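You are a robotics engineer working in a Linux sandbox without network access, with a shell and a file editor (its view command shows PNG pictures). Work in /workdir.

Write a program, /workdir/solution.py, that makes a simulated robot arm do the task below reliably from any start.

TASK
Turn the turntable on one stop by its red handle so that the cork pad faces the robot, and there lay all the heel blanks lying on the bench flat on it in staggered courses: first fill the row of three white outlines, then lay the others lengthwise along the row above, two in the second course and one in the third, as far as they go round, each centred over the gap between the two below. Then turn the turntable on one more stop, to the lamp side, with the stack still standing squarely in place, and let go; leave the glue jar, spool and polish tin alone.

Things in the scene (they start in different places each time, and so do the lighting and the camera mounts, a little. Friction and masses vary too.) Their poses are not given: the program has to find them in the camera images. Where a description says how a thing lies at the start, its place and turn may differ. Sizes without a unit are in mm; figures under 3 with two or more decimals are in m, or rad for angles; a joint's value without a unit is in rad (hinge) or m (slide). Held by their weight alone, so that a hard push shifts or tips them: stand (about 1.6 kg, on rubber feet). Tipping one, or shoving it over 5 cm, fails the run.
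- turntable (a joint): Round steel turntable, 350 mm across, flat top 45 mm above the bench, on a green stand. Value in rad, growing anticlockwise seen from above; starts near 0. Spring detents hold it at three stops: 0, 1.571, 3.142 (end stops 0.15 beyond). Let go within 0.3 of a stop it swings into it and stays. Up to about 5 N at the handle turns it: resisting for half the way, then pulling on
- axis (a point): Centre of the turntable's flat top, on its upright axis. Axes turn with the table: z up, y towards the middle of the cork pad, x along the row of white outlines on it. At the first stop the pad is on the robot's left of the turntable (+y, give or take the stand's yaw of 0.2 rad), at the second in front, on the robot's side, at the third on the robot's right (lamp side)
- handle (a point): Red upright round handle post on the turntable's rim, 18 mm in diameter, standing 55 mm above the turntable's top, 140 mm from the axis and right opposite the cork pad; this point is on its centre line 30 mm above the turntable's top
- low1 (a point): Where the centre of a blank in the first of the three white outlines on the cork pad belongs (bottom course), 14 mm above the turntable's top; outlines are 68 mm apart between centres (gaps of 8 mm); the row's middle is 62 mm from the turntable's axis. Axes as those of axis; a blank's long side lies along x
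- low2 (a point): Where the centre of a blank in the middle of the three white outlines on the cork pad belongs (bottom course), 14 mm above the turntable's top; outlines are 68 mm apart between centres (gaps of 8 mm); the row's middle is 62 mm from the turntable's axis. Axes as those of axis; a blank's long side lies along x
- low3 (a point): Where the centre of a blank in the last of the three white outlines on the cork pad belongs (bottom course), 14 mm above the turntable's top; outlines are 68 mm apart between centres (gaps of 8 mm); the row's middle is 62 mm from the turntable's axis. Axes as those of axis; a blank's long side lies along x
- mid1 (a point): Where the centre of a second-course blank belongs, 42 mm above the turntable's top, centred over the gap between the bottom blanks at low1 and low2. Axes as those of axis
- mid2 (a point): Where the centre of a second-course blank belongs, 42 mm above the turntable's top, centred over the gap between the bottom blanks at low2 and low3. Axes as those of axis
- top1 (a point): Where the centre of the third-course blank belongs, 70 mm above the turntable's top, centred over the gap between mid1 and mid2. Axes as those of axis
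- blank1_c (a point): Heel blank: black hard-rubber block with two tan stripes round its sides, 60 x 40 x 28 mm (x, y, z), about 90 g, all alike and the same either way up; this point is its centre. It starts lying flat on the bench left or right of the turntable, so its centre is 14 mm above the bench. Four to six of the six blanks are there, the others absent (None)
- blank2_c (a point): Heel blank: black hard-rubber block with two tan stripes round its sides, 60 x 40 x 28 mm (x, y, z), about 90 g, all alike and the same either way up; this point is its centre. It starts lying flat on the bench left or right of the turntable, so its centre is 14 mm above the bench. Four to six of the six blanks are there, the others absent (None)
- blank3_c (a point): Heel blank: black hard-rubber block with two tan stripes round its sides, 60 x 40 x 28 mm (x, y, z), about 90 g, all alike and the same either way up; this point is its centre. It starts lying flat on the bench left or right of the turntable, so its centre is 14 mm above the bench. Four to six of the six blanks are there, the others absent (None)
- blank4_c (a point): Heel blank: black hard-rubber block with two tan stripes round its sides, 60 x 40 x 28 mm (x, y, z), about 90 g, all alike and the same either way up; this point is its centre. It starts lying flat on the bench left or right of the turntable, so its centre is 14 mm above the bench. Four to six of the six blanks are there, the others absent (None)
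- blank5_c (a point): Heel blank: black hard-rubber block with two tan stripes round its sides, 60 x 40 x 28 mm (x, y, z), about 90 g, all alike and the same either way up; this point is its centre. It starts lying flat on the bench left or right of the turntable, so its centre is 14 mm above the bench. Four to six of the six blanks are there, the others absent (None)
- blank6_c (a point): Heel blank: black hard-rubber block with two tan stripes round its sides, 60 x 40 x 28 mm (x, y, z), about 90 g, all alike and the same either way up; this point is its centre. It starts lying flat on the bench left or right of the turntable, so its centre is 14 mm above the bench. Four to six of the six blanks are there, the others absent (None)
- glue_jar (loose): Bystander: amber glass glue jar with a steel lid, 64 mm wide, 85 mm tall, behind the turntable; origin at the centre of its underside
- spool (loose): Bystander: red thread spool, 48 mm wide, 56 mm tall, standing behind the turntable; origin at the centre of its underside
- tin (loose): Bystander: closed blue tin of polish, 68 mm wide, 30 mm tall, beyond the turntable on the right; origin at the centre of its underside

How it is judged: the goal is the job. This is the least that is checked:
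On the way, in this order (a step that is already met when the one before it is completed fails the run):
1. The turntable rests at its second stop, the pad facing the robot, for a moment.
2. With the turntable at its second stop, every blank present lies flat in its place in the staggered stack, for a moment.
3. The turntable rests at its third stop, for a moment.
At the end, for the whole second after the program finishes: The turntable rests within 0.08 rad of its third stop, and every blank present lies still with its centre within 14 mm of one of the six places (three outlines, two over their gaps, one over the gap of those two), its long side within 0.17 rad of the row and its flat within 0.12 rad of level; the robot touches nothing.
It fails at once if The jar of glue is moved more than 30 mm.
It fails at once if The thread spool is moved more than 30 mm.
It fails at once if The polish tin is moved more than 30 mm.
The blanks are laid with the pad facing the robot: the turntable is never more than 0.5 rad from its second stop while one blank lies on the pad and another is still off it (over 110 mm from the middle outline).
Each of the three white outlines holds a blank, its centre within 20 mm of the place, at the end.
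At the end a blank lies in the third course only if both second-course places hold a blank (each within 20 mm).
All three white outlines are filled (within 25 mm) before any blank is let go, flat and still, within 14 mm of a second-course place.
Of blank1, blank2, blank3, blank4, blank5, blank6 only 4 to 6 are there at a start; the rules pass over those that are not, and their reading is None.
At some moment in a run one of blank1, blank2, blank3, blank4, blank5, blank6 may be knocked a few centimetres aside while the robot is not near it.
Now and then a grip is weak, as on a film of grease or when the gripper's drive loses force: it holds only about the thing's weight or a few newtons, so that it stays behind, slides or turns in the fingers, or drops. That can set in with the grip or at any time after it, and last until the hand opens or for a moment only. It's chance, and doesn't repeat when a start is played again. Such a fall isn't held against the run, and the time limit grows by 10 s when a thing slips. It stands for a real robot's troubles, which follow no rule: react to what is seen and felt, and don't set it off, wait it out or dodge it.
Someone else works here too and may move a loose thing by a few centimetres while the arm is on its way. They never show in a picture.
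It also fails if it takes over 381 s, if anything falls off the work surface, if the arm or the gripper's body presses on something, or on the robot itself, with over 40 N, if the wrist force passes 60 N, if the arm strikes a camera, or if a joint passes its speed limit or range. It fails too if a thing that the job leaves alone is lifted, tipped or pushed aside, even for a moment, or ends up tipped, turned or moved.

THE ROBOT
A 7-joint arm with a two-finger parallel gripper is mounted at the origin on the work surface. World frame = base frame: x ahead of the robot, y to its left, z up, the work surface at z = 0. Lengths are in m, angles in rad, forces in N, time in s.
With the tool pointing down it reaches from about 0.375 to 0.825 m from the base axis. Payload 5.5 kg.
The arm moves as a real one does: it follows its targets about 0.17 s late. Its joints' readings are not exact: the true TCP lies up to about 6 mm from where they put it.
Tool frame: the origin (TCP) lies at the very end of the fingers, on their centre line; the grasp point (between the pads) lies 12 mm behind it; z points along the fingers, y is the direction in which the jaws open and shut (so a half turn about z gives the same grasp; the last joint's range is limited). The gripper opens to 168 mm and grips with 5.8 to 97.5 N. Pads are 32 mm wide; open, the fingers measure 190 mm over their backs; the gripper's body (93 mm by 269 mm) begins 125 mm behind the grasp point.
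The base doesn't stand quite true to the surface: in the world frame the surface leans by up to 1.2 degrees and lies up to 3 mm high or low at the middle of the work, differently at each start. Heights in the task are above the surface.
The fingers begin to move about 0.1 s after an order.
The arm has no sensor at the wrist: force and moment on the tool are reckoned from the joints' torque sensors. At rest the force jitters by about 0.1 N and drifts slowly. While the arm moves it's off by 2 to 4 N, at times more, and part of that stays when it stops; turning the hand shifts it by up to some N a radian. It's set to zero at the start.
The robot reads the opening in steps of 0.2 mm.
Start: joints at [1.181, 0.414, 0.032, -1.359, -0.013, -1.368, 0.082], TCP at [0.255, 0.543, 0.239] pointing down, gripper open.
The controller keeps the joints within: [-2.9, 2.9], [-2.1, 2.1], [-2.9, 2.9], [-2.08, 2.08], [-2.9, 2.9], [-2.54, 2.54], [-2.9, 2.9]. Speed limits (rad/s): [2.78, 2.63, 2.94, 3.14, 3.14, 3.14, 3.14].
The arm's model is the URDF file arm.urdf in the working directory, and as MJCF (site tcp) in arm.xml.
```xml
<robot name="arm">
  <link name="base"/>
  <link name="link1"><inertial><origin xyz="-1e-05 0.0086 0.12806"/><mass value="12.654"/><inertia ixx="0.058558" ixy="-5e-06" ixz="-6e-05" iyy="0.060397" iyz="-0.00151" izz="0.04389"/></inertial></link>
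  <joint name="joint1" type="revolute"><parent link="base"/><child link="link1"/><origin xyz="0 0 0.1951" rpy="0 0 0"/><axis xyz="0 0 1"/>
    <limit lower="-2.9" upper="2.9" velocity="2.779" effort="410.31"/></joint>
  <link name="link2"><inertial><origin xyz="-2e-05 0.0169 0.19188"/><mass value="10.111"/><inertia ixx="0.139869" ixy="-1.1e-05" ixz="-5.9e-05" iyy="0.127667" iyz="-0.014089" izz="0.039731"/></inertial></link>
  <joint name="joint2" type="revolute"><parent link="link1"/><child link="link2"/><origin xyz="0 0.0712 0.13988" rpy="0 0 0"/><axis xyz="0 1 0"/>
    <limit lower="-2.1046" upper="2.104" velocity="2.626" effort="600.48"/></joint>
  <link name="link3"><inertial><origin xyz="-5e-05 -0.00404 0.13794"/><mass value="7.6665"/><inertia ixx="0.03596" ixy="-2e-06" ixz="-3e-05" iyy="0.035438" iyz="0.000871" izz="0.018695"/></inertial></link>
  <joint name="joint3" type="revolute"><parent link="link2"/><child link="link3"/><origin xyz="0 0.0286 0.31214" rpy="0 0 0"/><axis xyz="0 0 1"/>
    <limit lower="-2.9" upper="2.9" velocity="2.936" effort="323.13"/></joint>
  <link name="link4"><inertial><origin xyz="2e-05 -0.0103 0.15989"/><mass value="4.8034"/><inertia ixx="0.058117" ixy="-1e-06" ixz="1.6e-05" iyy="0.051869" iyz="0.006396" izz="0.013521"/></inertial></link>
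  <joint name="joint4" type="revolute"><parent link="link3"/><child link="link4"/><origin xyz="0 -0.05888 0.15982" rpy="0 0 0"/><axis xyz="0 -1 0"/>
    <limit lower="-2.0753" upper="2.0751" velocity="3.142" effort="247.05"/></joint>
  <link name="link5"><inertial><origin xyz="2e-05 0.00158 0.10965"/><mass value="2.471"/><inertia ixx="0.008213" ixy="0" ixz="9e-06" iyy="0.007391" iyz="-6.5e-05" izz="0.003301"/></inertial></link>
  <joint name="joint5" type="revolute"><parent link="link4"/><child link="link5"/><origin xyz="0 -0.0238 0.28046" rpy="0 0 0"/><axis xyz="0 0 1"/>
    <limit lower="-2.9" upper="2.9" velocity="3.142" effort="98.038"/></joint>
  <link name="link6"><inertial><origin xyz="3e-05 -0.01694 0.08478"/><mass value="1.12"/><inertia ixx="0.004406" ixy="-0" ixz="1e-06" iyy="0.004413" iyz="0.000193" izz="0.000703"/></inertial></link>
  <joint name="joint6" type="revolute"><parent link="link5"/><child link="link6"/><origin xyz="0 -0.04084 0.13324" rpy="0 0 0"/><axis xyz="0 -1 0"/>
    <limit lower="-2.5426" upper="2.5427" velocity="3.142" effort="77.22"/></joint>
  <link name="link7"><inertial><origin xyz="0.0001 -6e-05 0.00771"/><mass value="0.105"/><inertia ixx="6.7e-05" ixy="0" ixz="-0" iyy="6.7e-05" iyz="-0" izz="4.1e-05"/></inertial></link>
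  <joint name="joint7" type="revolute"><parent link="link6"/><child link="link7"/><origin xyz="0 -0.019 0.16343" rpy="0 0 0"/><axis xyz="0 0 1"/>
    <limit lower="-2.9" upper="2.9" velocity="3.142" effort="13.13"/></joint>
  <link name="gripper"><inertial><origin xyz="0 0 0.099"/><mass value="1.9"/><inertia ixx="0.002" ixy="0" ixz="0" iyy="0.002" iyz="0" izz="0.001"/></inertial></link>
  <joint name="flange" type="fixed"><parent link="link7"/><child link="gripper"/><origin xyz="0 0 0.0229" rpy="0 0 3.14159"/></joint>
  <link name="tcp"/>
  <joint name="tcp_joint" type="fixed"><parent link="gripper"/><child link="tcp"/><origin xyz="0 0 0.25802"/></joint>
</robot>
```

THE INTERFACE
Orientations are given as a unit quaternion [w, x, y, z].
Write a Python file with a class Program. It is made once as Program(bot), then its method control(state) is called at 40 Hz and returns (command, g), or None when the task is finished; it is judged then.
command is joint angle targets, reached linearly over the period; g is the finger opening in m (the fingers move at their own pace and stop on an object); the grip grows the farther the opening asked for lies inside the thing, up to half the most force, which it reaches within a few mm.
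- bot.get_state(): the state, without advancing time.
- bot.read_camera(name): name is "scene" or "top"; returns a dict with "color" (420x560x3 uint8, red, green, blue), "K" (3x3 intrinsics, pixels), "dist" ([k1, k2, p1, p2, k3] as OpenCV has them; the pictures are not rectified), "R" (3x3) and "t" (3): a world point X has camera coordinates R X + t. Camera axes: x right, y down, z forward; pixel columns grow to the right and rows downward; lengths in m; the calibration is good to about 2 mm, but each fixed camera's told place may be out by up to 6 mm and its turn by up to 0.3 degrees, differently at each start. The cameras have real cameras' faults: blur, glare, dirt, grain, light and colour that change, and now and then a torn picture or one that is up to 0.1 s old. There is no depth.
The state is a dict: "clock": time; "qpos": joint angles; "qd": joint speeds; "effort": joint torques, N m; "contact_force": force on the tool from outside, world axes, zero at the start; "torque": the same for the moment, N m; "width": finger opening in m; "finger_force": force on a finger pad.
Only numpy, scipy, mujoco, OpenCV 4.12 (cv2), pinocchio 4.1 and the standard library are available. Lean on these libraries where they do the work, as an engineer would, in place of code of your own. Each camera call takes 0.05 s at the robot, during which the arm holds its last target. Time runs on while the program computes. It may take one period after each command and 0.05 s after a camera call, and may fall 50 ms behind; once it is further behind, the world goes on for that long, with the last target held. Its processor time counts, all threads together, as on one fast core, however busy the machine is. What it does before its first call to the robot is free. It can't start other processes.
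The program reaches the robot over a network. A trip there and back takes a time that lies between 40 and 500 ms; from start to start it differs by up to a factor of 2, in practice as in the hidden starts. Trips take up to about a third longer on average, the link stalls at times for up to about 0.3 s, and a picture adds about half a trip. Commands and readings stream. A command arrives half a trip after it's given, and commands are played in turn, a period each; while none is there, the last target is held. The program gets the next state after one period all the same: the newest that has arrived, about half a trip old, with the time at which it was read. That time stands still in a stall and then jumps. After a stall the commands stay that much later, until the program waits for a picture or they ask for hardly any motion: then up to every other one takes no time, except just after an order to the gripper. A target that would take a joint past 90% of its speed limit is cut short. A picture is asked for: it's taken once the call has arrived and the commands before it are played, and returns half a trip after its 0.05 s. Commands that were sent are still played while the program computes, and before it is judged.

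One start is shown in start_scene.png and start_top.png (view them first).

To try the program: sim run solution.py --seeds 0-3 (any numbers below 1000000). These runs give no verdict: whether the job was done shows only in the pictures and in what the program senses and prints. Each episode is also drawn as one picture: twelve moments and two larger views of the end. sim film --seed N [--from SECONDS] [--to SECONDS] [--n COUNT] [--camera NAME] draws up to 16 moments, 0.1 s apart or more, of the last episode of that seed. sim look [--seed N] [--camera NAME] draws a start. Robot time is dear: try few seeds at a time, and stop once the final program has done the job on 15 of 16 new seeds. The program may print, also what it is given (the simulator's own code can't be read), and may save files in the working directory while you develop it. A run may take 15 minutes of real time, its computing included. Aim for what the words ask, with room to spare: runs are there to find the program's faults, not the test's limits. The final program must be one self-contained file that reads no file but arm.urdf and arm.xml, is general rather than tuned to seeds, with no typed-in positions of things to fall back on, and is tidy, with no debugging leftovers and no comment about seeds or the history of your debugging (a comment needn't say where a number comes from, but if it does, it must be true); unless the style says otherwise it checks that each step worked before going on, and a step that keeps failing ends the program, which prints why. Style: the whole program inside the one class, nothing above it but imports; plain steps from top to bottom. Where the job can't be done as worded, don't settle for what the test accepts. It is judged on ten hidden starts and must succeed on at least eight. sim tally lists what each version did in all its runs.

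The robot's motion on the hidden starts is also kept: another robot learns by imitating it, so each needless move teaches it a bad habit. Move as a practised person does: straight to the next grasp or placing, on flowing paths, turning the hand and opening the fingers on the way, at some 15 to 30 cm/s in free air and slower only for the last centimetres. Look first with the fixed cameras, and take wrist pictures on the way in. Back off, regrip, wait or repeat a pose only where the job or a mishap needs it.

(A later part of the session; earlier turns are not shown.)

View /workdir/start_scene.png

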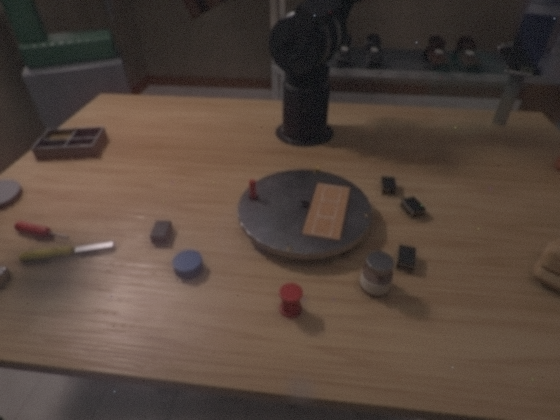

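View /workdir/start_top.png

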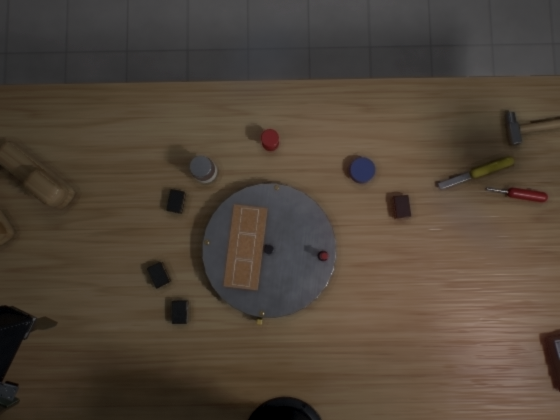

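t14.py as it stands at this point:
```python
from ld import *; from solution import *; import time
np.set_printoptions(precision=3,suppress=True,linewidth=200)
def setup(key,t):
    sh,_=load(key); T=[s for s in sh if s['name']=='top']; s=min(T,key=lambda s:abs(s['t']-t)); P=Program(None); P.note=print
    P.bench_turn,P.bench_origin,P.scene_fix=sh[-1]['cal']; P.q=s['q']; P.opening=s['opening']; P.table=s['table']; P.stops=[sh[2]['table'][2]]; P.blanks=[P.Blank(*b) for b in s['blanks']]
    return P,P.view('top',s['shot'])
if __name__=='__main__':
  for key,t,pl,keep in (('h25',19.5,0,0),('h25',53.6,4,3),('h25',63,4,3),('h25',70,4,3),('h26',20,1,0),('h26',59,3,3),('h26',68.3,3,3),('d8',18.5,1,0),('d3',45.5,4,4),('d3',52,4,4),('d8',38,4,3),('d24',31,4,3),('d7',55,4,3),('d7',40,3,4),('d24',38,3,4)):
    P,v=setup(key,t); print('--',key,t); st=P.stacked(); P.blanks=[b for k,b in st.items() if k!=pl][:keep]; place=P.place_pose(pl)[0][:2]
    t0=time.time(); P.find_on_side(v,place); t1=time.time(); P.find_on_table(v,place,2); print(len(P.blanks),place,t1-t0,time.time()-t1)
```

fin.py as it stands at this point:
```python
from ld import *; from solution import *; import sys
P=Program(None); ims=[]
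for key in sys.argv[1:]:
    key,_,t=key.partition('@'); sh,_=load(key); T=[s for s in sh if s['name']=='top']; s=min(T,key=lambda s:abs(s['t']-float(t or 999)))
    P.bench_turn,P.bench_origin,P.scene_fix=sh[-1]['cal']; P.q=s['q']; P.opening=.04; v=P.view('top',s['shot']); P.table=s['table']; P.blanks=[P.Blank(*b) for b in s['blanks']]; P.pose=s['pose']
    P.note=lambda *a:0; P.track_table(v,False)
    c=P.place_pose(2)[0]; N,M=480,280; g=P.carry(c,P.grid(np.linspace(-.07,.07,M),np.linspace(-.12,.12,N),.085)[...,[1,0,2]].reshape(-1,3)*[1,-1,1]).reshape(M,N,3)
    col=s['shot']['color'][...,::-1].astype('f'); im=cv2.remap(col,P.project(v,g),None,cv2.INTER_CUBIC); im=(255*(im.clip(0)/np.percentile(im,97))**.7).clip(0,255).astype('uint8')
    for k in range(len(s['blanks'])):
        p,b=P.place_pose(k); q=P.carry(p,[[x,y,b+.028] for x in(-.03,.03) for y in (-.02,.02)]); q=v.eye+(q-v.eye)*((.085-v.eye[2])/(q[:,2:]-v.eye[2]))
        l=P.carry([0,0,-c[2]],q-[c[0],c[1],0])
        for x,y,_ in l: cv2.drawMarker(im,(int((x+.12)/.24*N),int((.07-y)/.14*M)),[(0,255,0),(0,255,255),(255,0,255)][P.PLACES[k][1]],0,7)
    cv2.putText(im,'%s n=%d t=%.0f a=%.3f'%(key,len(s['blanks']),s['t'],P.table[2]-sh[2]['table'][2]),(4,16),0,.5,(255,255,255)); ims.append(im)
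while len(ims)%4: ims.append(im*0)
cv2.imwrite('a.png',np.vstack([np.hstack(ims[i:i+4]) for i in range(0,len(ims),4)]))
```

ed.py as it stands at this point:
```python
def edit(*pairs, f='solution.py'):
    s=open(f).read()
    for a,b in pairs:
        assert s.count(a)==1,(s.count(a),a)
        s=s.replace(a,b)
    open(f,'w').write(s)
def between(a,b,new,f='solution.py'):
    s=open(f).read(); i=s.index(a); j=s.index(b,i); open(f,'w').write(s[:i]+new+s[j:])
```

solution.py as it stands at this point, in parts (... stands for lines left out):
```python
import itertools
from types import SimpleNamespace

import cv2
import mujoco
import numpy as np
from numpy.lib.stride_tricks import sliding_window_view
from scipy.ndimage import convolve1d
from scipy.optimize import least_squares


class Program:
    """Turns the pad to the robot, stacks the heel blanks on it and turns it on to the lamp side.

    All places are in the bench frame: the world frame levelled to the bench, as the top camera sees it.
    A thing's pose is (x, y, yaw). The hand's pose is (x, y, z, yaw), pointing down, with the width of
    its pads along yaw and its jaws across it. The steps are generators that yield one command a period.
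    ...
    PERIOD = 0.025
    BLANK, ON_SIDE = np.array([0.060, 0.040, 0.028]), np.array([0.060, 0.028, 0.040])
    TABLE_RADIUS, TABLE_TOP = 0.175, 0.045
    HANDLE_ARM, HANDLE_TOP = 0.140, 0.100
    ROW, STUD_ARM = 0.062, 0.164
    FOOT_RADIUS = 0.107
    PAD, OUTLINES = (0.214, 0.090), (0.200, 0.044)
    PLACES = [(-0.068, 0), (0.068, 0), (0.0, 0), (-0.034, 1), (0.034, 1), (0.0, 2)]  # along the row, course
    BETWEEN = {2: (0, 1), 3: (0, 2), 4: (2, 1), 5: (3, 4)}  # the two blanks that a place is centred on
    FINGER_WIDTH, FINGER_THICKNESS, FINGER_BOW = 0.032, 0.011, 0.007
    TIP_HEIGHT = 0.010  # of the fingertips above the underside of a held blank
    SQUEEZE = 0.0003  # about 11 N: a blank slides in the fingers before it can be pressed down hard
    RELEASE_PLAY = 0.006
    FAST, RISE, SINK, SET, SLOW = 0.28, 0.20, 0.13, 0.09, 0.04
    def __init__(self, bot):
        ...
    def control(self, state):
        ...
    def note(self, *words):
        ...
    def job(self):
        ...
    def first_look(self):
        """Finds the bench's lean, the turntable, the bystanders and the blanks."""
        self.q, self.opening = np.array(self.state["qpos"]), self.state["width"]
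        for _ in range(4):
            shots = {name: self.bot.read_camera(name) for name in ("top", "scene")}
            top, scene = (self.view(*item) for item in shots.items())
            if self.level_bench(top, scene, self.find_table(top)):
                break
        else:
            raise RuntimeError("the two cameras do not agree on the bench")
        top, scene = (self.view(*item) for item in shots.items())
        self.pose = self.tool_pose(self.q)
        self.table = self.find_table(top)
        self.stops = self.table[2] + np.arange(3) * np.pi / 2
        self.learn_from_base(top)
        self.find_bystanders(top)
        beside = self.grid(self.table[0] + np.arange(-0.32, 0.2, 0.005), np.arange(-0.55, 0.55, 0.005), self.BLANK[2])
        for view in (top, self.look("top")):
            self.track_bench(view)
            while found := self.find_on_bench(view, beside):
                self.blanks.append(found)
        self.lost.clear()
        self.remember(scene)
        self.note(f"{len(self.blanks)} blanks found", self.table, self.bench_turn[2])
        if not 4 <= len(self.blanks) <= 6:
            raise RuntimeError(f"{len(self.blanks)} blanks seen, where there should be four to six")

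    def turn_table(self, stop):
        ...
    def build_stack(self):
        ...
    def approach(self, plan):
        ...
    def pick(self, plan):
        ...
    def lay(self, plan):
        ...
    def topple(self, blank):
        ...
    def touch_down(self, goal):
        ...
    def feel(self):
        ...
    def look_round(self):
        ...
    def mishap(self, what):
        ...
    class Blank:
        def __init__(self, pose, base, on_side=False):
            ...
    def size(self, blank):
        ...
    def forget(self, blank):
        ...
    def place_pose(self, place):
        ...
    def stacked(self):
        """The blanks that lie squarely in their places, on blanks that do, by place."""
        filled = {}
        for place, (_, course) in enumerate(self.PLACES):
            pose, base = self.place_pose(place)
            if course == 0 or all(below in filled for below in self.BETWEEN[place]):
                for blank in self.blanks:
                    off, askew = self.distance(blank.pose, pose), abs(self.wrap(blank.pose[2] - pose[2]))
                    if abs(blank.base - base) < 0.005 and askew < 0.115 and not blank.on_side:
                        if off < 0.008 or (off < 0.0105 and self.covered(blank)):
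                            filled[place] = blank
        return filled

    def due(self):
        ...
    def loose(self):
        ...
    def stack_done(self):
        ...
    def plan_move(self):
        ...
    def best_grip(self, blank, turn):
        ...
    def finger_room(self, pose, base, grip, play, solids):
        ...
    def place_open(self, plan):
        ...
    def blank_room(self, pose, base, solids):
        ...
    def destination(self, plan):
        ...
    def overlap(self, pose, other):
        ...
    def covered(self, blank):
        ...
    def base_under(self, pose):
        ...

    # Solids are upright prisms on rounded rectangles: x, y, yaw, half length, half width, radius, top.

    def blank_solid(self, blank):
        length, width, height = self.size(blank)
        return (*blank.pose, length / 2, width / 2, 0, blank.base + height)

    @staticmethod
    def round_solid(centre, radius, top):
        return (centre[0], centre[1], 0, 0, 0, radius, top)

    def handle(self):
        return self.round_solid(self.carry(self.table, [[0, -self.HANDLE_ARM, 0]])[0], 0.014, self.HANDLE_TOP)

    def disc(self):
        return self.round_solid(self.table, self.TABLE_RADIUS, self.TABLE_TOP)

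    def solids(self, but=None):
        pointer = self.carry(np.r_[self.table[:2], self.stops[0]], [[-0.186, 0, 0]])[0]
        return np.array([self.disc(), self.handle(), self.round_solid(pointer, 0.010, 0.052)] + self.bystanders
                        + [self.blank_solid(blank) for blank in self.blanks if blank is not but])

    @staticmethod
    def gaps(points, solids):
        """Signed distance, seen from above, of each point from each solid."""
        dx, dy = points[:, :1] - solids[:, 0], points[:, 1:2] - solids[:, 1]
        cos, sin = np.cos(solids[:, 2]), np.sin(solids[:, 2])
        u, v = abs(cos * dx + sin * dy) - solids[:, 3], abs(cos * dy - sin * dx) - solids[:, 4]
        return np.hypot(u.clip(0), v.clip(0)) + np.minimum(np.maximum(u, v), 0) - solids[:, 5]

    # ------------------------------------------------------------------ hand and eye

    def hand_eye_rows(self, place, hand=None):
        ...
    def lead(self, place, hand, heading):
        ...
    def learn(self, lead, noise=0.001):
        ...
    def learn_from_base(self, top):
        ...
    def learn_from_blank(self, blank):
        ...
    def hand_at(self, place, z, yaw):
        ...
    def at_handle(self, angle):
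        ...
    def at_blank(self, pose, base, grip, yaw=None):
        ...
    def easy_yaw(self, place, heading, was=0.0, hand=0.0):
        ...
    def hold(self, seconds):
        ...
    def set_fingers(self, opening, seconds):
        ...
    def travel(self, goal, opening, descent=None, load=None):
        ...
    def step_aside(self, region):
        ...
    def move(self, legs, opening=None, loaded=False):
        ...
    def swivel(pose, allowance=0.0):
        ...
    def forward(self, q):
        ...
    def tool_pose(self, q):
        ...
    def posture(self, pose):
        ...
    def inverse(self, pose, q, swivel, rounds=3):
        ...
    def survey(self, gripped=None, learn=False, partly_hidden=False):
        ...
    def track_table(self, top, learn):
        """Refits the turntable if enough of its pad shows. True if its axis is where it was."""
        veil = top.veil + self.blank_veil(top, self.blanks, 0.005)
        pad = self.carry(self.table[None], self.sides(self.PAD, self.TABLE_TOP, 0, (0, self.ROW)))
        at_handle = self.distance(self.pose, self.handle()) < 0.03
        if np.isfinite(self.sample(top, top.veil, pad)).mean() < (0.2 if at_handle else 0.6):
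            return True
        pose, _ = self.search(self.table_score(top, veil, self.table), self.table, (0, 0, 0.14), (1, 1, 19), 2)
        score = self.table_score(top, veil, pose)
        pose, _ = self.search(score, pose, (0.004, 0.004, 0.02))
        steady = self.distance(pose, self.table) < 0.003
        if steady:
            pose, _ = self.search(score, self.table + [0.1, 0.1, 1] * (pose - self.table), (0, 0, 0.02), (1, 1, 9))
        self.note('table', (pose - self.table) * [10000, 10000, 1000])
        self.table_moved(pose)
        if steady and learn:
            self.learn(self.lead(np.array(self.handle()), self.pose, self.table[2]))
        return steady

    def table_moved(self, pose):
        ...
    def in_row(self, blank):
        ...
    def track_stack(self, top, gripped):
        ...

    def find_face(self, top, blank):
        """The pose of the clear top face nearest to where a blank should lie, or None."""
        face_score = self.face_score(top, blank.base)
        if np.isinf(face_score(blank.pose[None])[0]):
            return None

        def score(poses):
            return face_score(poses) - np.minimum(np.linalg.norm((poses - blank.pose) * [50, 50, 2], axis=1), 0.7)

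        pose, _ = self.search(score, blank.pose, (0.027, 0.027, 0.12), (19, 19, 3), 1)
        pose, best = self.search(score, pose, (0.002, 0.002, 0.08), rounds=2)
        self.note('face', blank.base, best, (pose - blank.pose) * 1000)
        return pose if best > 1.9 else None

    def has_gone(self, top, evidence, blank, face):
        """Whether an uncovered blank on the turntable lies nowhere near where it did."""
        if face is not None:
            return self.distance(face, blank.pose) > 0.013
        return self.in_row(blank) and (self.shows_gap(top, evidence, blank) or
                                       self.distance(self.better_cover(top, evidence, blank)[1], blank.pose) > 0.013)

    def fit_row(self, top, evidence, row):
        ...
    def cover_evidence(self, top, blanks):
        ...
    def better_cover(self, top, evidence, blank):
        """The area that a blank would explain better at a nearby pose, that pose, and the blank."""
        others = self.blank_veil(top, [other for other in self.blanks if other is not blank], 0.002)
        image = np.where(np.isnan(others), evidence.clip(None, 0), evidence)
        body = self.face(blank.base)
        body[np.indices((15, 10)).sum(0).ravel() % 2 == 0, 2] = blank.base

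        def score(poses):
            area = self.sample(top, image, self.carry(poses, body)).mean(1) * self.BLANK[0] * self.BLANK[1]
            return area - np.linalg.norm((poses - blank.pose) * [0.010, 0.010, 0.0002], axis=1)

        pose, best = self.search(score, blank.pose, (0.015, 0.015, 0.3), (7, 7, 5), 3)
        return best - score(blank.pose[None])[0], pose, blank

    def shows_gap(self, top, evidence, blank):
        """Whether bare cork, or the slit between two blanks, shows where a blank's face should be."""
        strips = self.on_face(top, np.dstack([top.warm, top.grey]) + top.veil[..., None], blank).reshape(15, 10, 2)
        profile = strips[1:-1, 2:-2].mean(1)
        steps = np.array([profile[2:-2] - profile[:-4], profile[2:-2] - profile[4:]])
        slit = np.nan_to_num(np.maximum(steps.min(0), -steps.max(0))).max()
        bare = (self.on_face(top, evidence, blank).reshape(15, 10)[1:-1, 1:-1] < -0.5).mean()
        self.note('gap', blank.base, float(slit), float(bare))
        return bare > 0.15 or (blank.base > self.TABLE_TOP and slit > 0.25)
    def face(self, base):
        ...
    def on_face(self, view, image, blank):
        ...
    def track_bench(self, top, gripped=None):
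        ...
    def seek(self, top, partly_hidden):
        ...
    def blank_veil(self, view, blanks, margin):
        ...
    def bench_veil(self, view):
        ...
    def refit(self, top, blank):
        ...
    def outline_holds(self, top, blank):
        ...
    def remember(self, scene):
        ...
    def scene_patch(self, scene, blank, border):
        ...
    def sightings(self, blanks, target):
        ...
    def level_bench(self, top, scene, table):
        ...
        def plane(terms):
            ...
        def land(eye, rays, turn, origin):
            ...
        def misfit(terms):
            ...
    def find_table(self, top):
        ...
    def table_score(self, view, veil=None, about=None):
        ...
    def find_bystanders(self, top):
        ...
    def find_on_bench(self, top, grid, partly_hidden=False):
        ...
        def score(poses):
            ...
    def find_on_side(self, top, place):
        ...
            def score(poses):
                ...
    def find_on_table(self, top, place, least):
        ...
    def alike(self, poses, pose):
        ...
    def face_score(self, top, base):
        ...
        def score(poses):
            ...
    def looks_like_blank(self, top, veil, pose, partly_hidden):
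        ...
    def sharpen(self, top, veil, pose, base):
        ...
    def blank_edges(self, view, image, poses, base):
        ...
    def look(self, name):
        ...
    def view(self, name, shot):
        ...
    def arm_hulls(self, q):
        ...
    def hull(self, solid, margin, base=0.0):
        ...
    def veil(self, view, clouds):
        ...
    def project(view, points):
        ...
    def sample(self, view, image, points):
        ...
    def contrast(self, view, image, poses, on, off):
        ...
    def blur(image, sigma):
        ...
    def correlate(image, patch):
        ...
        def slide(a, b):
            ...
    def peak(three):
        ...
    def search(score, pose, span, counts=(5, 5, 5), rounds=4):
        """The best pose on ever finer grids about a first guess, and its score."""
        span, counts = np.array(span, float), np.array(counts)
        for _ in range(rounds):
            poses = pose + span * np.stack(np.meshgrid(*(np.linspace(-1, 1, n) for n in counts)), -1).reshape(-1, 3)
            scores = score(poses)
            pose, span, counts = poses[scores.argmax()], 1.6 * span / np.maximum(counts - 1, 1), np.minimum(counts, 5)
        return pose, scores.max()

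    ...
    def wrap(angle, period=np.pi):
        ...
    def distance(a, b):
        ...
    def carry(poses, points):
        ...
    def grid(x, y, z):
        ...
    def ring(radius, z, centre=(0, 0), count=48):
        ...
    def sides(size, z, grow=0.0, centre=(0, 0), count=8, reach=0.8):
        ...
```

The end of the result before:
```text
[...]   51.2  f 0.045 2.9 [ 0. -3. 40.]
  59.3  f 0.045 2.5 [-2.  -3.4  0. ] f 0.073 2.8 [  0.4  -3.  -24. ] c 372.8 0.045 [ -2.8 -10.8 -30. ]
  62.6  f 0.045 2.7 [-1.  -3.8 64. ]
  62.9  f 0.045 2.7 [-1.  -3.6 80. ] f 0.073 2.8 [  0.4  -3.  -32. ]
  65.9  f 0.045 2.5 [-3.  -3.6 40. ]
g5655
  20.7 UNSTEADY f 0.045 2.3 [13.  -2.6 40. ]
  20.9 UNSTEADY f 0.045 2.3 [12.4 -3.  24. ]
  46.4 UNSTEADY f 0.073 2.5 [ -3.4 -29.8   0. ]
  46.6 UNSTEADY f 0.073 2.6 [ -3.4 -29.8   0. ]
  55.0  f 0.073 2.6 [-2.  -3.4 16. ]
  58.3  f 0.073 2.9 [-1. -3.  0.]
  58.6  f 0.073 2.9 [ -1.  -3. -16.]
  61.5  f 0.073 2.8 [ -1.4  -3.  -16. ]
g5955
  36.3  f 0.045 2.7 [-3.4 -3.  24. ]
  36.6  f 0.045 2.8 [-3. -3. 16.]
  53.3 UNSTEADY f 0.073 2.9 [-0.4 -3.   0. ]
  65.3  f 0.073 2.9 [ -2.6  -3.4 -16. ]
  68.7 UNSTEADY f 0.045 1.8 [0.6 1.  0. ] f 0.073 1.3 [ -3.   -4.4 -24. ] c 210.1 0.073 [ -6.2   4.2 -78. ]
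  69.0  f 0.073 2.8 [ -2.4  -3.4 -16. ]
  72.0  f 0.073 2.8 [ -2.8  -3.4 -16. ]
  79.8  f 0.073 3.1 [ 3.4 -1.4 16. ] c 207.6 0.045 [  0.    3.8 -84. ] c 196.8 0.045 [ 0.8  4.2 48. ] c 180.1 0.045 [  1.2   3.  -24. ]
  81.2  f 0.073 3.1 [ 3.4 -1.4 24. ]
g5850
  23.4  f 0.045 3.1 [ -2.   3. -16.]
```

```bash
cd /workdir && python - <<'E'
from ed import *
between("        def score(poses):\n            return face_score(poses) -","    def has_gone(",'''        def score(poses):
            return face_score(poses) - np.minimum(np.linalg.norm((poses - blank.pose) * [50, 50, 2], axis=1), 0.7)

        pose, _ = self.search(score, blank.pose, (0.027, 0.027, 0.12), (19, 19, 3), 1)
        poses = pose + self.lattice((0.006, 0.006, 0.15), (9, 9, 9))
        scores = face_score(poses)
        pose = softmax(scores / 0.15) @ poses
        self.note('face', blank.base, scores.max(), (pose - blank.pose) * 1000)
        return pose if scores.max() > 2.2 else None

''')
edit(("from scipy.optimize import least_squares\n","from scipy.optimize import least_squares\nfrom scipy.special import softmax\n"),("from numpy.lib.stride_tricks import sliding_window_view\n",""),
("""    @staticmethod
    def search(score, pose""","""    @staticmethod
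    def lattice(span, counts):
        return span * np.stack(np.meshgrid(*(np.linspace(-1, 1, n) for n in counts)), -1).reshape(-1, 3)

    def search(self, score, pose"""),
("poses = pose + span * np.stack(np.meshgrid(*(np.linspace(-1, 1, n) for n in counts)), -1).reshape(-1, 3)","poses = pose + self.lattice(span, counts)"))
E
cat > t17.py <<'E'
from t14 import *; from multiprocessing import Pool; import sys
def f(key):
    sh,_=load(key); R={}
    for s in [s for s in sh if s['name']=='top' and 15<s['t']]:
        P,v=setup(key,s['t']); P.pose=s['pose']; P.note=lambda *a:0; P.track_table(v,False)
        for k,b in P.stacked().items():
            if not P.covered(b) and (p:=P.find_face(v,b)) is not None:
                q=P.place_pose(k)[0]; l=P.carry([0,0,-q[2]],[p-q])[0]; R.setdefault(k,[]).append('%d:(%.0f %.0f %.0f)'%(s['t'],l[0]*1e3,l[1]*1e3,P.wrap(p[2]-q[2])*100))
    return key+'\n'+'\n'.join('  %d '%k+' '.join(v) for k,v in R.items())
print('\n'.join(Pool(4).map(f,sys.argv[1:])))
E
python t17.py d3 d7 d8 d24 g5625 g5655 g5955 g5850; python fin.py g5625@59.3 g5955@68.7 g5955@79.8 d8@53.6
```

View /workdir/a.png

```text
d3
  1 17:(4 -1 1) 23:(6 -0 1) 30:(5 0 -0) 36:(5 -1 0) 45:(17 17 -21)
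  0 23:(1 1 -3) 30:(3 1 -4)
  2 30:(1 1 0)
  3 45:(2 -3 -0) 45:(1 -3 1) 45:(2 -3 0) 46:(2 -2 0) 47:(1 -3 2) 49:(1 -3 1) 51:(-1 1 1) 54:(0 1 0) 61:(2 -3 -0) 63:(2 -3 0)
  4 61:(3 -1 3) 63:(3 -1 3)
d7
  1 17:(4 2 2) 23:(3 2 1) 29:(0 2 0) 65:(3 2 -3)
  0 23:(-3 2 3) 29:(-1 1 2) 40:(-1 1 3) 41:(-2 1 2) 41:(-2 1 2) 42:(-2 1 2) 42:(-2 1 2) 42:(-1 1 2) 55:(-2 1 1) 58:(-2 1 2) 60:(-2 1 2) 65:(-1 1 1)
  2 29:(-2 2 -1) 55:(-2 1 -1) 65:(-2 2 -0)
  4 40:(-2 4 7) 41:(-2 4 7) 41:(-2 4 7) 42:(-2 4 7) 42:(-2 4 10) 42:(-2 4 10)
d8
  0 26:(2 1 1) 30:(1 -0 1) 38:(1 1 1)
  1 30:(-3 1 1) 38:(-6 2 -2) 45:(-4 1 -1)
  2 38:(0 2 -2)
  3 45:(2 1 2)
  4 53:(-10 -2 1)
d24
  0 18:(-5 2 1) 24:(-5 1 1) 31:(-6 1 2) 38:(-10 1 -1)
  1 24:(4 2 3) 31:(1 1 3)
  2 31:(-2 -0 -0)
  4 38:(0 -1 5) 46:(0 -4 0) 47:(0 -4 -0)
  3 46:(-6 -4 0) 47:(-6 -4 1)
g5625
  0 19:(2 -20 -10) 19:(2 -21 -10) 29:(-2 -1 3) 32:(-2 -0 5) 35:(-2 0 5) 42:(-4 1 4) 50:(-3 -0 4) 51:(-4 -0 5) 59:(-5 1 4) 62:(-4 -0 7) 62:(-4 -1 6) 65:(-5 1 5)
  1 35:(5 -1 -2) 42:(4 -1 -2) 50:(4 -1 1) 50:(4 -1 2) 50:(4 -1 1) 51:(4 -1 2)
  2 42:(3 -1 -0) 50:(0 -1 1) 51:(-1 -1 3)
  3 50:(29 -1 6) 50:(-31 -0 2) 72:(-4 0 -1)
  4 59:(-1 -0 -4) 62:(-1 -0 -2) 62:(-2 -1 -2) 65:(-1 -0 -3) 72:(-1 -0 0)
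  5 80:(1 -3 -2) 81:(1 -3 -3)
g5655
  1 20:(-1 -13 5) 20:(-1 -13 4) 32:(3 1 -1) 38:(-0 1 -0) 46:(-0 1 -1) 46:(-0 1 -1) 46:(-0 2 -1) 47:(-0 1 -2)
  0 27:(2 1 1) 29:(2 2 1) 32:(1 1 1) 38:(2 1 0) 46:(2 1 0) 47:(2 1 0) 55:(1 1 -1) 58:(2 1 -1) 58:(2 1 -1) 61:(2 2 -2)
  2 38:(-2 1 -3) 46:(-2 0 -1) 47:(-2 -0 -1)
  3 46:(-30 2 1) 46:(-30 1 1)
  4 55:(-3 2 0) 58:(-3 1 -1) 58:(-3 2 -1) 61:(-3 2 -1)
  5 75:(1 -3 -0) 76:(2 -4 -0)
g5955
  1 22:(5 0 3) 26:(5 -1 2) 27:(5 -1 1) 36:(1 2 7) 36:(1 2 7) 39:(2 2 7) 46:(0 2 8)
  0 36:(-1 3 1) 36:(-1 2 0) 39:(-1 3 0) 46:(-2 3 -0) 52:(-2 3 1) 53:(-2 3 -0) 53:(-2 3 1) 56:(-1 3 -2) 56:(-1 3 -2) 69:(-2 2 -1) 71:(-2 3 1)
  2 46:(2 3 -2)
  4 52:(4 2 -1) 53:(4 2 -1) 65:(-1 2 -1) 69:(-1 2 -3) 71:(-1 2 -2) 79:(-1 0 2) 81:(-1 0 2)
  3 79:(1 0 -1) 81:(1 -0 -0)
g5850
  1 23:(5 2 -0) 29:(5 2 -1) 35:(3 1 -0) 42:(3 2 -2) 50:(4 -1 -0) 51:(3 -1 -0)
  0 35:(-2 1 3) 42:(-2 2 2)
  2 42:(1 2 2)
  3 50:(-0 -2 -2) 51:(0 -2 -2)
```

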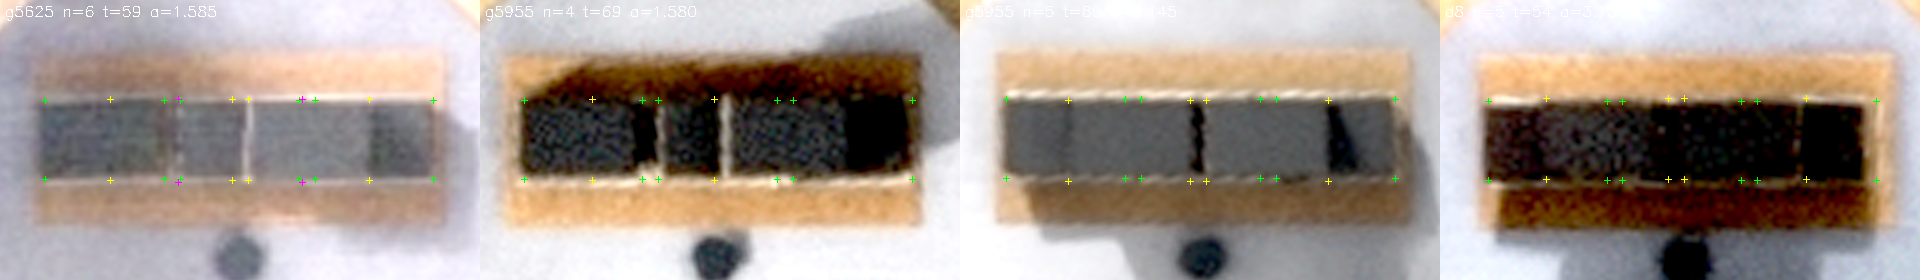

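```bash
cd /workdir && python - <<'E'
from ed import *
edit(("if off < 0.008 or","if off < 0.009 or"),
("        self.lost.clear()\n",""),
("""        others = self.blank_veil(top, [other for other in self.blanks if other is not blank], 0.002)
""","""        slits = [0, 0, 0, 0.008, 0, 0, 0]  # in shadow they pass for rubber
        others = self.veil(top, [self.hull(np.add(self.blank_solid(other), slits), 0.002, other.base)
                                 for other in self.blanks if other is not blank])
"""),
("        if steady and learn:\n","        if steady and learn and self.bot.get_state()[\"width\"] < 0.021:\n"),
)
E
cp solution.py master.py; sed -i "s/f='solution.py'/f='master.py'/" ed.py; awk 'length>120{c++}END{print c}' master.py; sed -n 1,420p master.py
```

```text
33
import itertools
from types import SimpleNamespace

import cv2
import mujoco
import numpy as np
from scipy.ndimage import convolve1d
from scipy.optimize import least_squares
from scipy.special import softmax


class Program:
    """Turns the pad to the robot, stacks the heel blanks on it and turns it on to the lamp side.

    All places are in the bench frame: the world frame levelled to the bench, as the top camera sees it.
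    A thing's pose is (x, y, yaw). The hand's pose is (x, y, z, yaw), pointing down, with the width of
    its pads along yaw and its jaws across it. The steps are generators that yield one command a period.
    """

    PERIOD = 0.025
    BLANK, ON_SIDE = np.array([0.060, 0.040, 0.028]), np.array([0.060, 0.028, 0.040])
    TABLE_RADIUS, TABLE_TOP = 0.175, 0.045
    HANDLE_ARM, HANDLE_TOP = 0.140, 0.100
    ROW, STUD_ARM = 0.062, 0.164
    FOOT_RADIUS = 0.107
    PAD, OUTLINES = (0.214, 0.090), (0.200, 0.044)
    PLACES = [(-0.068, 0), (0.068, 0), (0.0, 0), (-0.034, 1), (0.034, 1), (0.0, 2)]  # along the row, course
    BETWEEN = {2: (0, 1), 3: (0, 2), 4: (2, 1), 5: (3, 4)}  # the two blanks that a place is centred on
    FINGER_WIDTH, FINGER_THICKNESS, FINGER_BOW = 0.032, 0.011, 0.007
    TIP_HEIGHT = 0.010  # of the fingertips above the underside of a held blank
    SQUEEZE = 0.0003  # about 11 N: a blank slides in the fingers before it can be pressed down hard
    RELEASE_PLAY = 0.006
    FAST, RISE, SINK, SET, SLOW = 0.28, 0.20, 0.13, 0.09, 0.04

    def __init__(self, bot):
        cv2.setNumThreads(1)
        self.bot = bot
        self.model = mujoco.MjModel.from_xml_path("arm.xml")
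        self.data = mujoco.MjData(self.model)
        self.bench_turn, self.bench_origin, self.scene_fix = np.eye(3), np.zeros(3), np.zeros(6)
        # The errors between hand and eye: seven joint offsets, the top camera's shift and its turn.
        self.hand_eye = np.zeros(13)
        self.hand_eye_doubt = np.diag(np.repeat([0.0025, 0.003, 0.0025], [7, 3, 3]) ** 2)
        self.stack_doubted, self.felt = False, []
        self.blanks, self.bystanders, self.views = [], [], {}
        self.lost = []  # where each blank that is being sought was last known to be
        self.missed = []  # blanks that were thought to be seen, but were not there to be gripped
        self.mishaps = 0
        self.steps = self.job()

    def control(self, state):
        self.state = state
        try:
            return next(self.steps, None)
        except RuntimeError as why:
            print("Stopped:", why)
            return None

    def note(self, *words):
        print(f"{self.state['clock']:.1f} s:", *words)

    # ------------------------------------------------------------------ the job

    def job(self):
        self.first_look()
        for _ in range(3):
            yield from self.turn_table(1)
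            yield from self.build_stack()
            while not (yield from self.turn_table(2)):
                yield from self.build_stack()
            yield from self.move([(self.pose + [0, 0, 0.07, 0], self.RISE)])
            self.survey()
            if abs(self.table[2] - self.stops[2]) > 0.06:
                raise RuntimeError("the turntable does not rest at its third stop")
            if self.stack_done():
                self.note(f"done, {len(self.blanks)} blanks stacked and turned to the lamp side")
                return
            self.note("the stack is out of place after the turn, turning back")
        raise RuntimeError("the stack does not stay in place")

    def first_look(self):
        """Finds the bench's lean, the turntable, the bystanders and the blanks."""
        self.q, self.opening = np.array(self.state["qpos"]), self.state["width"]
        for _ in range(4):
            shots = {name: self.bot.read_camera(name) for name in ("top", "scene")}
            top, scene = (self.view(*item) for item in shots.items())
            if self.level_bench(top, scene, self.find_table(top)):
                break
        else:
            raise RuntimeError("the two cameras do not agree on the bench")
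        top, scene = (self.view(*item) for item in shots.items())
        self.pose = self.tool_pose(self.q)
        self.table = self.find_table(top)
        self.stops = self.table[2] + np.arange(3) * np.pi / 2
        self.learn_from_base(top)
        self.find_bystanders(top)
        beside = self.grid(self.table[0] + np.arange(-0.32, 0.2, 0.005), np.arange(-0.55, 0.55, 0.005), self.BLANK[2])
        for view in (top, self.look("top")):
            self.track_bench(view)
            while found := self.find_on_bench(view, beside):
                self.blanks.append(found)
        self.remember(scene)
        self.note(f"{len(self.blanks)} blanks found", self.table, self.bench_turn[2])
        if not 4 <= len(self.blanks) <= 6:
            raise RuntimeError(f"{len(self.blanks)} blanks seen, where there should be four to six")

    def turn_table(self, stop):
        """Leads the handle round to a stop. Declines to go on to the last one with a faulty stack.

        The jaws close round the post without squeezing it, so it can slide along the pads and the stand
        takes no side load. The turntable's angle then shows where the hand truly is.
        """
        for _ in range(3):
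            yield from self.travel(self.at_handle(self.table[2]), 0.052, self.SINK)
            yield from self.set_fingers(0.019, 0.5 if stop == 1 else 0.2)
            self.survey(learn=stop == 1)
            if stop == 2 and not self.stack_done():
                yield from self.set_fingers(0.045, 0.15)
                return False
            angles = np.linspace(self.table[2], self.stops[stop], 25)[1:]
            yield from self.move([(self.at_handle(angle), 0.15) for angle in angles])
            yield from self.hold(0.45 if stop == 1 else 0.2)
            self.table_moved(np.r_[self.table[:2], self.stops[stop]])
            self.survey(learn=stop == 1)
            yield from self.set_fingers(0.045, 0.15)
            if abs(self.table[2] - self.stops[stop]) < 0.2:
                self.table_moved(np.r_[self.table[:2], self.stops[stop]])
                return True
            self.note("the turntable did not come along")
            yield from self.step_aside(self.ring(0.15, self.TABLE_TOP, self.table[:2]))
            pose = self.find_table(self.look("top"))
            self.table_moved(np.r_[pose[:2], self.stops[1] + self.wrap(pose[2] - self.stops[1], 2 * np.pi)])
        raise RuntimeError("the turntable does not follow its handle")

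    def build_stack(self):
        """Moves one blank at a time until all lie in their places."""
        while not self.stack_done():
            if self.state["clock"] > 340:
                raise RuntimeError("out of time")
            if self.lost:
                yield from self.look_round()
                continue
            plan = self.plan_move()
            if plan.blank.base == 0 and plan.blank.patch is None:
                self.forget(plan.blank)
                continue
            self.note('plan', plan.blank.pose, plan.place, plan.turn, plan.shift, plan.play, plan.room)
            if (yield from self.approach(plan)) and (yield from self.pick(plan)):
                yield from self.lay(plan)

    def approach(self, plan):
        """Comes in over a blank and checks from there that neither it nor a neighbour has been moved."""
        blank, pose = plan.blank, plan.blank.pose
        yield from self.travel(self.at_blank(pose, blank.base + 0.065, plan), plan.span + 2 * plan.play)
        near = [other for other in self.blanks if other.base == 0 and self.distance(other.pose, pose) < 0.125]
        if not near:
            return True
        shifts = self.sightings(near, blank)
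        if all(shift is not None and not shift.any() for shift in shifts):
            return True
        for other, shift in zip(near, self.sightings(near, blank)):
            if shift is None:
                self.mishap("a blank is not where it was")
                self.forget(other)
            elif shift.any():
                self.mishap(f"a blank has been moved by {1000 * np.linalg.norm(shift):.0f} mm")
                other.pose = other.pose + shift
        room = self.finger_room(pose, blank.base, plan, plan.play, self.solids(blank))
        return not self.lost and blank.pose is pose and room > min(0.006, plan.room - 0.001)

    def pick(self, plan):
        """Grips the blank, and looks at the stack while the fingers close."""
        blank = plan.blank
        grasp = self.at_blank(blank.pose, blank.base, plan)
        yield from self.move([(grasp + [0, 0, 0.008, 0], self.SINK), (grasp, self.SLOW)])
        yield from self.set_fingers(plan.span - self.SQUEEZE, 0.05)
        self.survey(gripped=blank)
        for _ in range(40):
            yield from self.hold(self.PERIOD)
            gripped = self.state["finger_force"] > 0.1 and abs(self.state["width"] - plan.span) < 0.001
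            if gripped:
                break
        if not gripped:
            self.mishap("the fingers did not close on a blank")
            self.forget(blank)
            self.missed.append(blank)
        elif not self.lost and self.place_open(plan):
            return True
        yield from self.set_fingers(plan.span + 2 * plan.play, 0.2)
        return False

    def lay(self, plan):
        """Carries the gripped blank to its place, sets it down and lets go."""
        blank, grasp = plan.blank, self.pose
        self.blanks.remove(blank)
        while True:
            pose, base = self.destination(plan)
            pose[2] = self.easy_yaw(pose, pose[2] + plan.turn, blank.pose[2] + plan.turn, grasp[3]) - plan.turn
            goal = self.at_blank(pose, base - 0.0005, plan, grasp[3] + pose[2] - blank.pose[2])
            if not (yield from self.travel(goal, self.opening, self.SET, load=blank)):
                self.mishap("a blank slipped from the fingers")
                self.lost.append(self.felt[-1][:2])
                return
            early = yield from self.touch_down(goal)
            if early < 0.005 or plan.place not in self.BETWEEN:
                break
            self.mishap(f"a blank touched down {1000 * early:.0f} mm early, putting it on the bench to take it afresh")
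            plan.place = None
        yield from self.set_fingers(plan.span + 2 * self.RELEASE_PLAY, self.PERIOD)
        laid = self.Blank(pose, base, blank.on_side)
        laid.seen = False
        if plan.place in (0, 1) and early < 0.005 and blank.base == 0 and 2 not in self.stacked():
            laid.moved_by = (blank.pose, grasp, goal)
        self.blanks.append(laid)
        self.survey(gripped=laid)
        if blank.on_side and plan.turn == 0:
            yield from self.topple(laid)

    def topple(self, blank):
        """With the jaws round a blank that stands on its side, tips it flat by a rising push of one pad."""
        across = np.array([-np.sin(self.pose[3]), np.cos(self.pose[3]), 0, 0])
        across *= max((1, -1), key=lambda side: self.gaps(self.pose[None] + 0.07 * side * across, self.solids(blank)).min())
        yield from self.set_fingers(0.066, 0.1)
        touch = self.pose + 0.015 * across + [0, 0, 0.012, 0]
        yield from self.move([(touch, self.SET), (touch + 0.034 * across + [0, 0, 0.018, 0], self.SLOW)])
        blank.pose = blank.pose + 0.034 * across[:3]
        self.forget(blank)

    def touch_down(self, goal):
        """Waits for the hand to arrive. Gives the height above goal at which the blank first met something."""
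        for _ in range(30):
            self.feel()
            if self.felt[-1][2] < goal[2] + 0.002:
                break
            yield from self.hold(self.PERIOD)
        felt = np.array([row for row in self.felt if self.distance(row, goal) < 0.02])
        heights, push = felt[:, 2] - goal[2], felt[:, 3] - np.median(felt[:, 3])
        self.note('touch', heights[push > 6].max(initial=0.0), push.max(), push[heights > .005].max())
        return heights[push > 6].max(initial=0.0)

    def feel(self):
        self.felt.append(np.r_[self.tool_pose(self.state["qpos"])[:3], self.state["contact_force"][2]])

    def look_round(self):
        """Takes the arm out of the cameras' way and looks for a blank it has lost track of."""
        missing = len(self.lost)
        for radius in (0.08, 0.15, 0.25):
            yield from self.step_aside(self.ring(radius, 0.03, self.lost[0]))
            self.survey()
            if len(self.lost) == missing and radius > 0.1:
                self.survey(partly_hidden=True)
            if len(self.lost) != missing:
                return
        raise RuntimeError("a blank cannot be found")

    def mishap(self, what):
        self.note(what)
        self.mishaps += 1
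        if self.mishaps > 12:
            raise RuntimeError("the blanks keep going astray")

    # ------------------------------------------------------------------ what to move where

    class Blank:
        def __init__(self, pose, base, on_side=False):
            self.pose, self.base, self.on_side = pose, base, on_side
            self.seen, self.doubted = True, False
            self.patch = None  # how it looks to the scene camera
            self.moved_by = None  # where it lay, and the hand's poses at gripping and letting go

    def size(self, blank):
        return self.ON_SIDE if blank.on_side else self.BLANK

    def forget(self, blank):
        self.blanks.remove(blank)
        self.lost.append(blank.pose[:2])

    def place_pose(self, place):
        along, course = self.PLACES[place]
        centre = self.carry(self.table, [[along, self.ROW, 0]])[0]
        return np.r_[centre[:2], self.table[2]], self.TABLE_TOP + course * self.BLANK[2]

    def stacked(self):
        """The blanks that lie squarely in their places, on blanks that do, by place."""
        filled = {}
        for place, (_, course) in enumerate(self.PLACES):
            pose, base = self.place_pose(place)
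            if course == 0 or all(below in filled for below in self.BETWEEN[place]):
                for blank in self.blanks:
                    off, askew = self.distance(blank.pose, pose), abs(self.wrap(blank.pose[2] - pose[2]))
                    if abs(blank.base - base) < 0.005 and askew < 0.115 and not blank.on_side:
                        if off < 0.009 or (off < 0.0105 and self.covered(blank)):
                            filled[place] = blank
        return filled

    def due(self):
        """The empty places of the lowest course that is not full."""
        filled = self.stacked()
        empty = [place for place in range(len(self.PLACES)) if place not in filled]
        return [place for place in empty if self.PLACES[place][1] == self.PLACES[empty[0]][1]]

    def loose(self):
        stacked = self.stacked().values()
        return [blank for blank in self.blanks if blank not in stacked]

    def stack_done(self):
        return not self.lost and not self.loose()

    def plan_move(self):
        """Chooses a blank, a grip and a place.

        A grip by the ends fits only at a place with no neighbour, so those places go first to the blanks
        that leave no room for a grip by the sides. A blank that fits nowhere is put down in the open.
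        """
        plans = []
        for blank in self.loose():
            if self.covered(blank):
                continue
            by_sides, by_ends = self.best_grip(blank, 0.0), self.best_grip(blank, np.pi / 2)
            places = [None] if blank.on_side else [None] + self.due()
            for grip, place in itertools.product((by_sides, by_ends), places):
                plan = SimpleNamespace(**vars(grip), blank=blank, place=place)
                if plan.room < 0.002 or not self.place_open(plan):
                    continue
                plan.cost = self.distance(self.pose, blank.pose) + 60 * max(0, 0.009 - plan.room) + 10 * abs(plan.shift)
                plan.cost -= 3 * (blank.base > 0)
                if place is None:
                    plan.cost += 2 if (grip is by_ends) != (blank.on_side or blank.base > 0) else 2.5 if blank.base > 0 else 5
                else:
                    plan.cost += self.distance(blank.pose, self.place_pose(place)[0]) + 0.5 * (place == 2)
                    if grip is by_ends:
                        plan.cost += -1 if by_sides.room < 0.007 <= by_ends.room else 0.1
                plans.append(plan)
        if not plans:
            raise RuntimeError("no blank leaves room for the fingers")
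        return min(plans, key=lambda plan: plan.cost)

    def best_grip(self, blank, turn):
        """The opening, and the shift along the pads, that leave the fingers most room at a blank."""
        span, grips = self.size(blank)[0 if turn else 1], []
        solids = self.solids(blank)
        for shift, play in itertools.product((0, -0.008, 0.008, -0.016, 0.016), (0.013, 0.010, 0.007, 0.005)):
            grip = SimpleNamespace(turn=turn, span=span, shift=shift, play=play)
            grip.room = min(play, self.finger_room(blank.pose, blank.base, grip, play, solids))
            if grip.room >= 0.010:
                return grip
            grips.append(grip)
        return max(grips, key=lambda grip: grip.room - 0.2 * abs(grip.shift))

    def finger_room(self, pose, base, grip, play, solids):
        along = grip.shift + np.linspace(-0.5, 0.5, 5) * self.FINGER_WIDTH
        across = grip.span / 2 + np.array([0.5, 1]) * (play + self.FINGER_THICKNESS)
        fingers = self.carry(pose + [0, 0, grip.turn], self.grid(along, np.r_[across, -across], 0).reshape(-1, 3))
        above_tips = solids[:, 6] - base - self.TIP_HEIGHT
        gaps = self.gaps(fingers, solids) - np.interp(above_tips, [0.025, 0.05], [0, self.FINGER_BOW])
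        return gaps[:, above_tips > -0.004].min(initial=1.0)

    def place_open(self, plan):
        """Whether the plan's place is due, and clear for both the blank and the fingers."""
        if plan.place is None:
            return True
        if plan.place not in self.due():
            return False
        pose, base = self.place_pose(plan.place)
        solids = self.solids(plan.blank)
        return (self.blank_room(pose, base, solids) > 0.001 and
                min(self.finger_room(pose + [0, 0, half], base, plan, self.RELEASE_PLAY, solids) for half in (0, np.pi)) > 0.001)

    def blank_room(self, pose, base, solids):
        return self.gaps(self.carry(pose, self.sides(self.BLANK, 0, reach=1)), solids[solids[:, 6] > base + 0.015]).min(initial=1.0)

    def destination(self, plan):
        if plan.place is not None:
            pose, base = self.place_pose(plan.place)
            along, filled = self.PLACES[plan.place][0], self.stacked()
            row = np.array([np.cos(pose[2]), np.sin(pose[2]), 0])
            if plan.place in self.BETWEEN and all(place in filled for place in self.BETWEEN[plan.place]):
                middle = np.mean([filled[place].pose for place in self.BETWEEN[plan.place]], 0) 
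                return pose + row * ((middle - pose) @ row), base
            return pose + row * np.sign(along) * 0.001, base
        spots = self.grid(np.arange(0.3, 0.65, 0.02), np.arange(-0.4, 0.41, 0.02), 0).reshape(-1, 3)
        spots = spots[abs(np.hypot(spots[:, 0], spots[:, 1]) - 0.55) < 0.13]
        room = np.minimum(self.gaps(spots, self.solids()).min(1), 0.09)
        spot = spots[np.argmax(room - 0.05 * np.linalg.norm(spots[:, :2] - plan.blank.pose[:2], axis=1))]
        return np.r_[spot[:2], plan.blank.pose[2]], 0.0

    def overlap(self, pose, other):
        """The share of a blank at pose that lies over or under another."""
        face = self.grid(np.linspace(-0.026, 0.026, 7), np.linspace(-0.016, 0.016, 5), 0).reshape(-1, 3)
        return (self.gaps(self.carry(pose, face), np.array([self.blank_solid(other)])) < 0).mean()

    def covered(self, blank):
        return any(other.base > blank.base and self.overlap(blank.pose, other) > 0 for other in self.blanks)

    def base_under(self, pose):
        """The height of whatever a blank seen at pose must be lying on."""
        shares = [(blank.base, self.overlap(pose, blank)) for blank in self.blanks]
        tops = [base + self.BLANK[2] for base, _ in shares if sum(share for level, share in shares if level == base) > 0.4]
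        return max(tops + [self.TABLE_TOP if self.distance(pose, self.table) < self.TABLE_RADIUS else 0.0])

    # Solids are upright prisms on rounded rectangles: x, y, yaw, half length, half width, radius, top.

    def blank_solid(self, blank):
        length, width, height = self.size(blank)
        return (*blank.pose, length / 2, width / 2, 0, blank.base + height)

    @staticmethod
    def round_solid(centre, radius, top):
        return (centre[0], centre[1], 0, 0, 0, radius, top)

    def handle(self):
        return self.round_solid(self.carry(self.table, [[0, -self.HANDLE_ARM, 0]])[0], 0.014, self.HANDLE_TOP)

    def disc(self):
        return self.round_solid(self.table, self.TABLE_RADIUS, self.TABLE_TOP)

    def solids(self, but=None):
        pointer = self.carry(np.r_[self.table[:2], self.stops[0]], [[-0.186, 0, 0]])[0]
        return np.array([self.disc(), self.handle(), self.round_solid(pointer, 0.010, 0.052)] + self.bystanders
                        + [self.blank_solid(blank) for blank in self.blanks if blank is not but])
```

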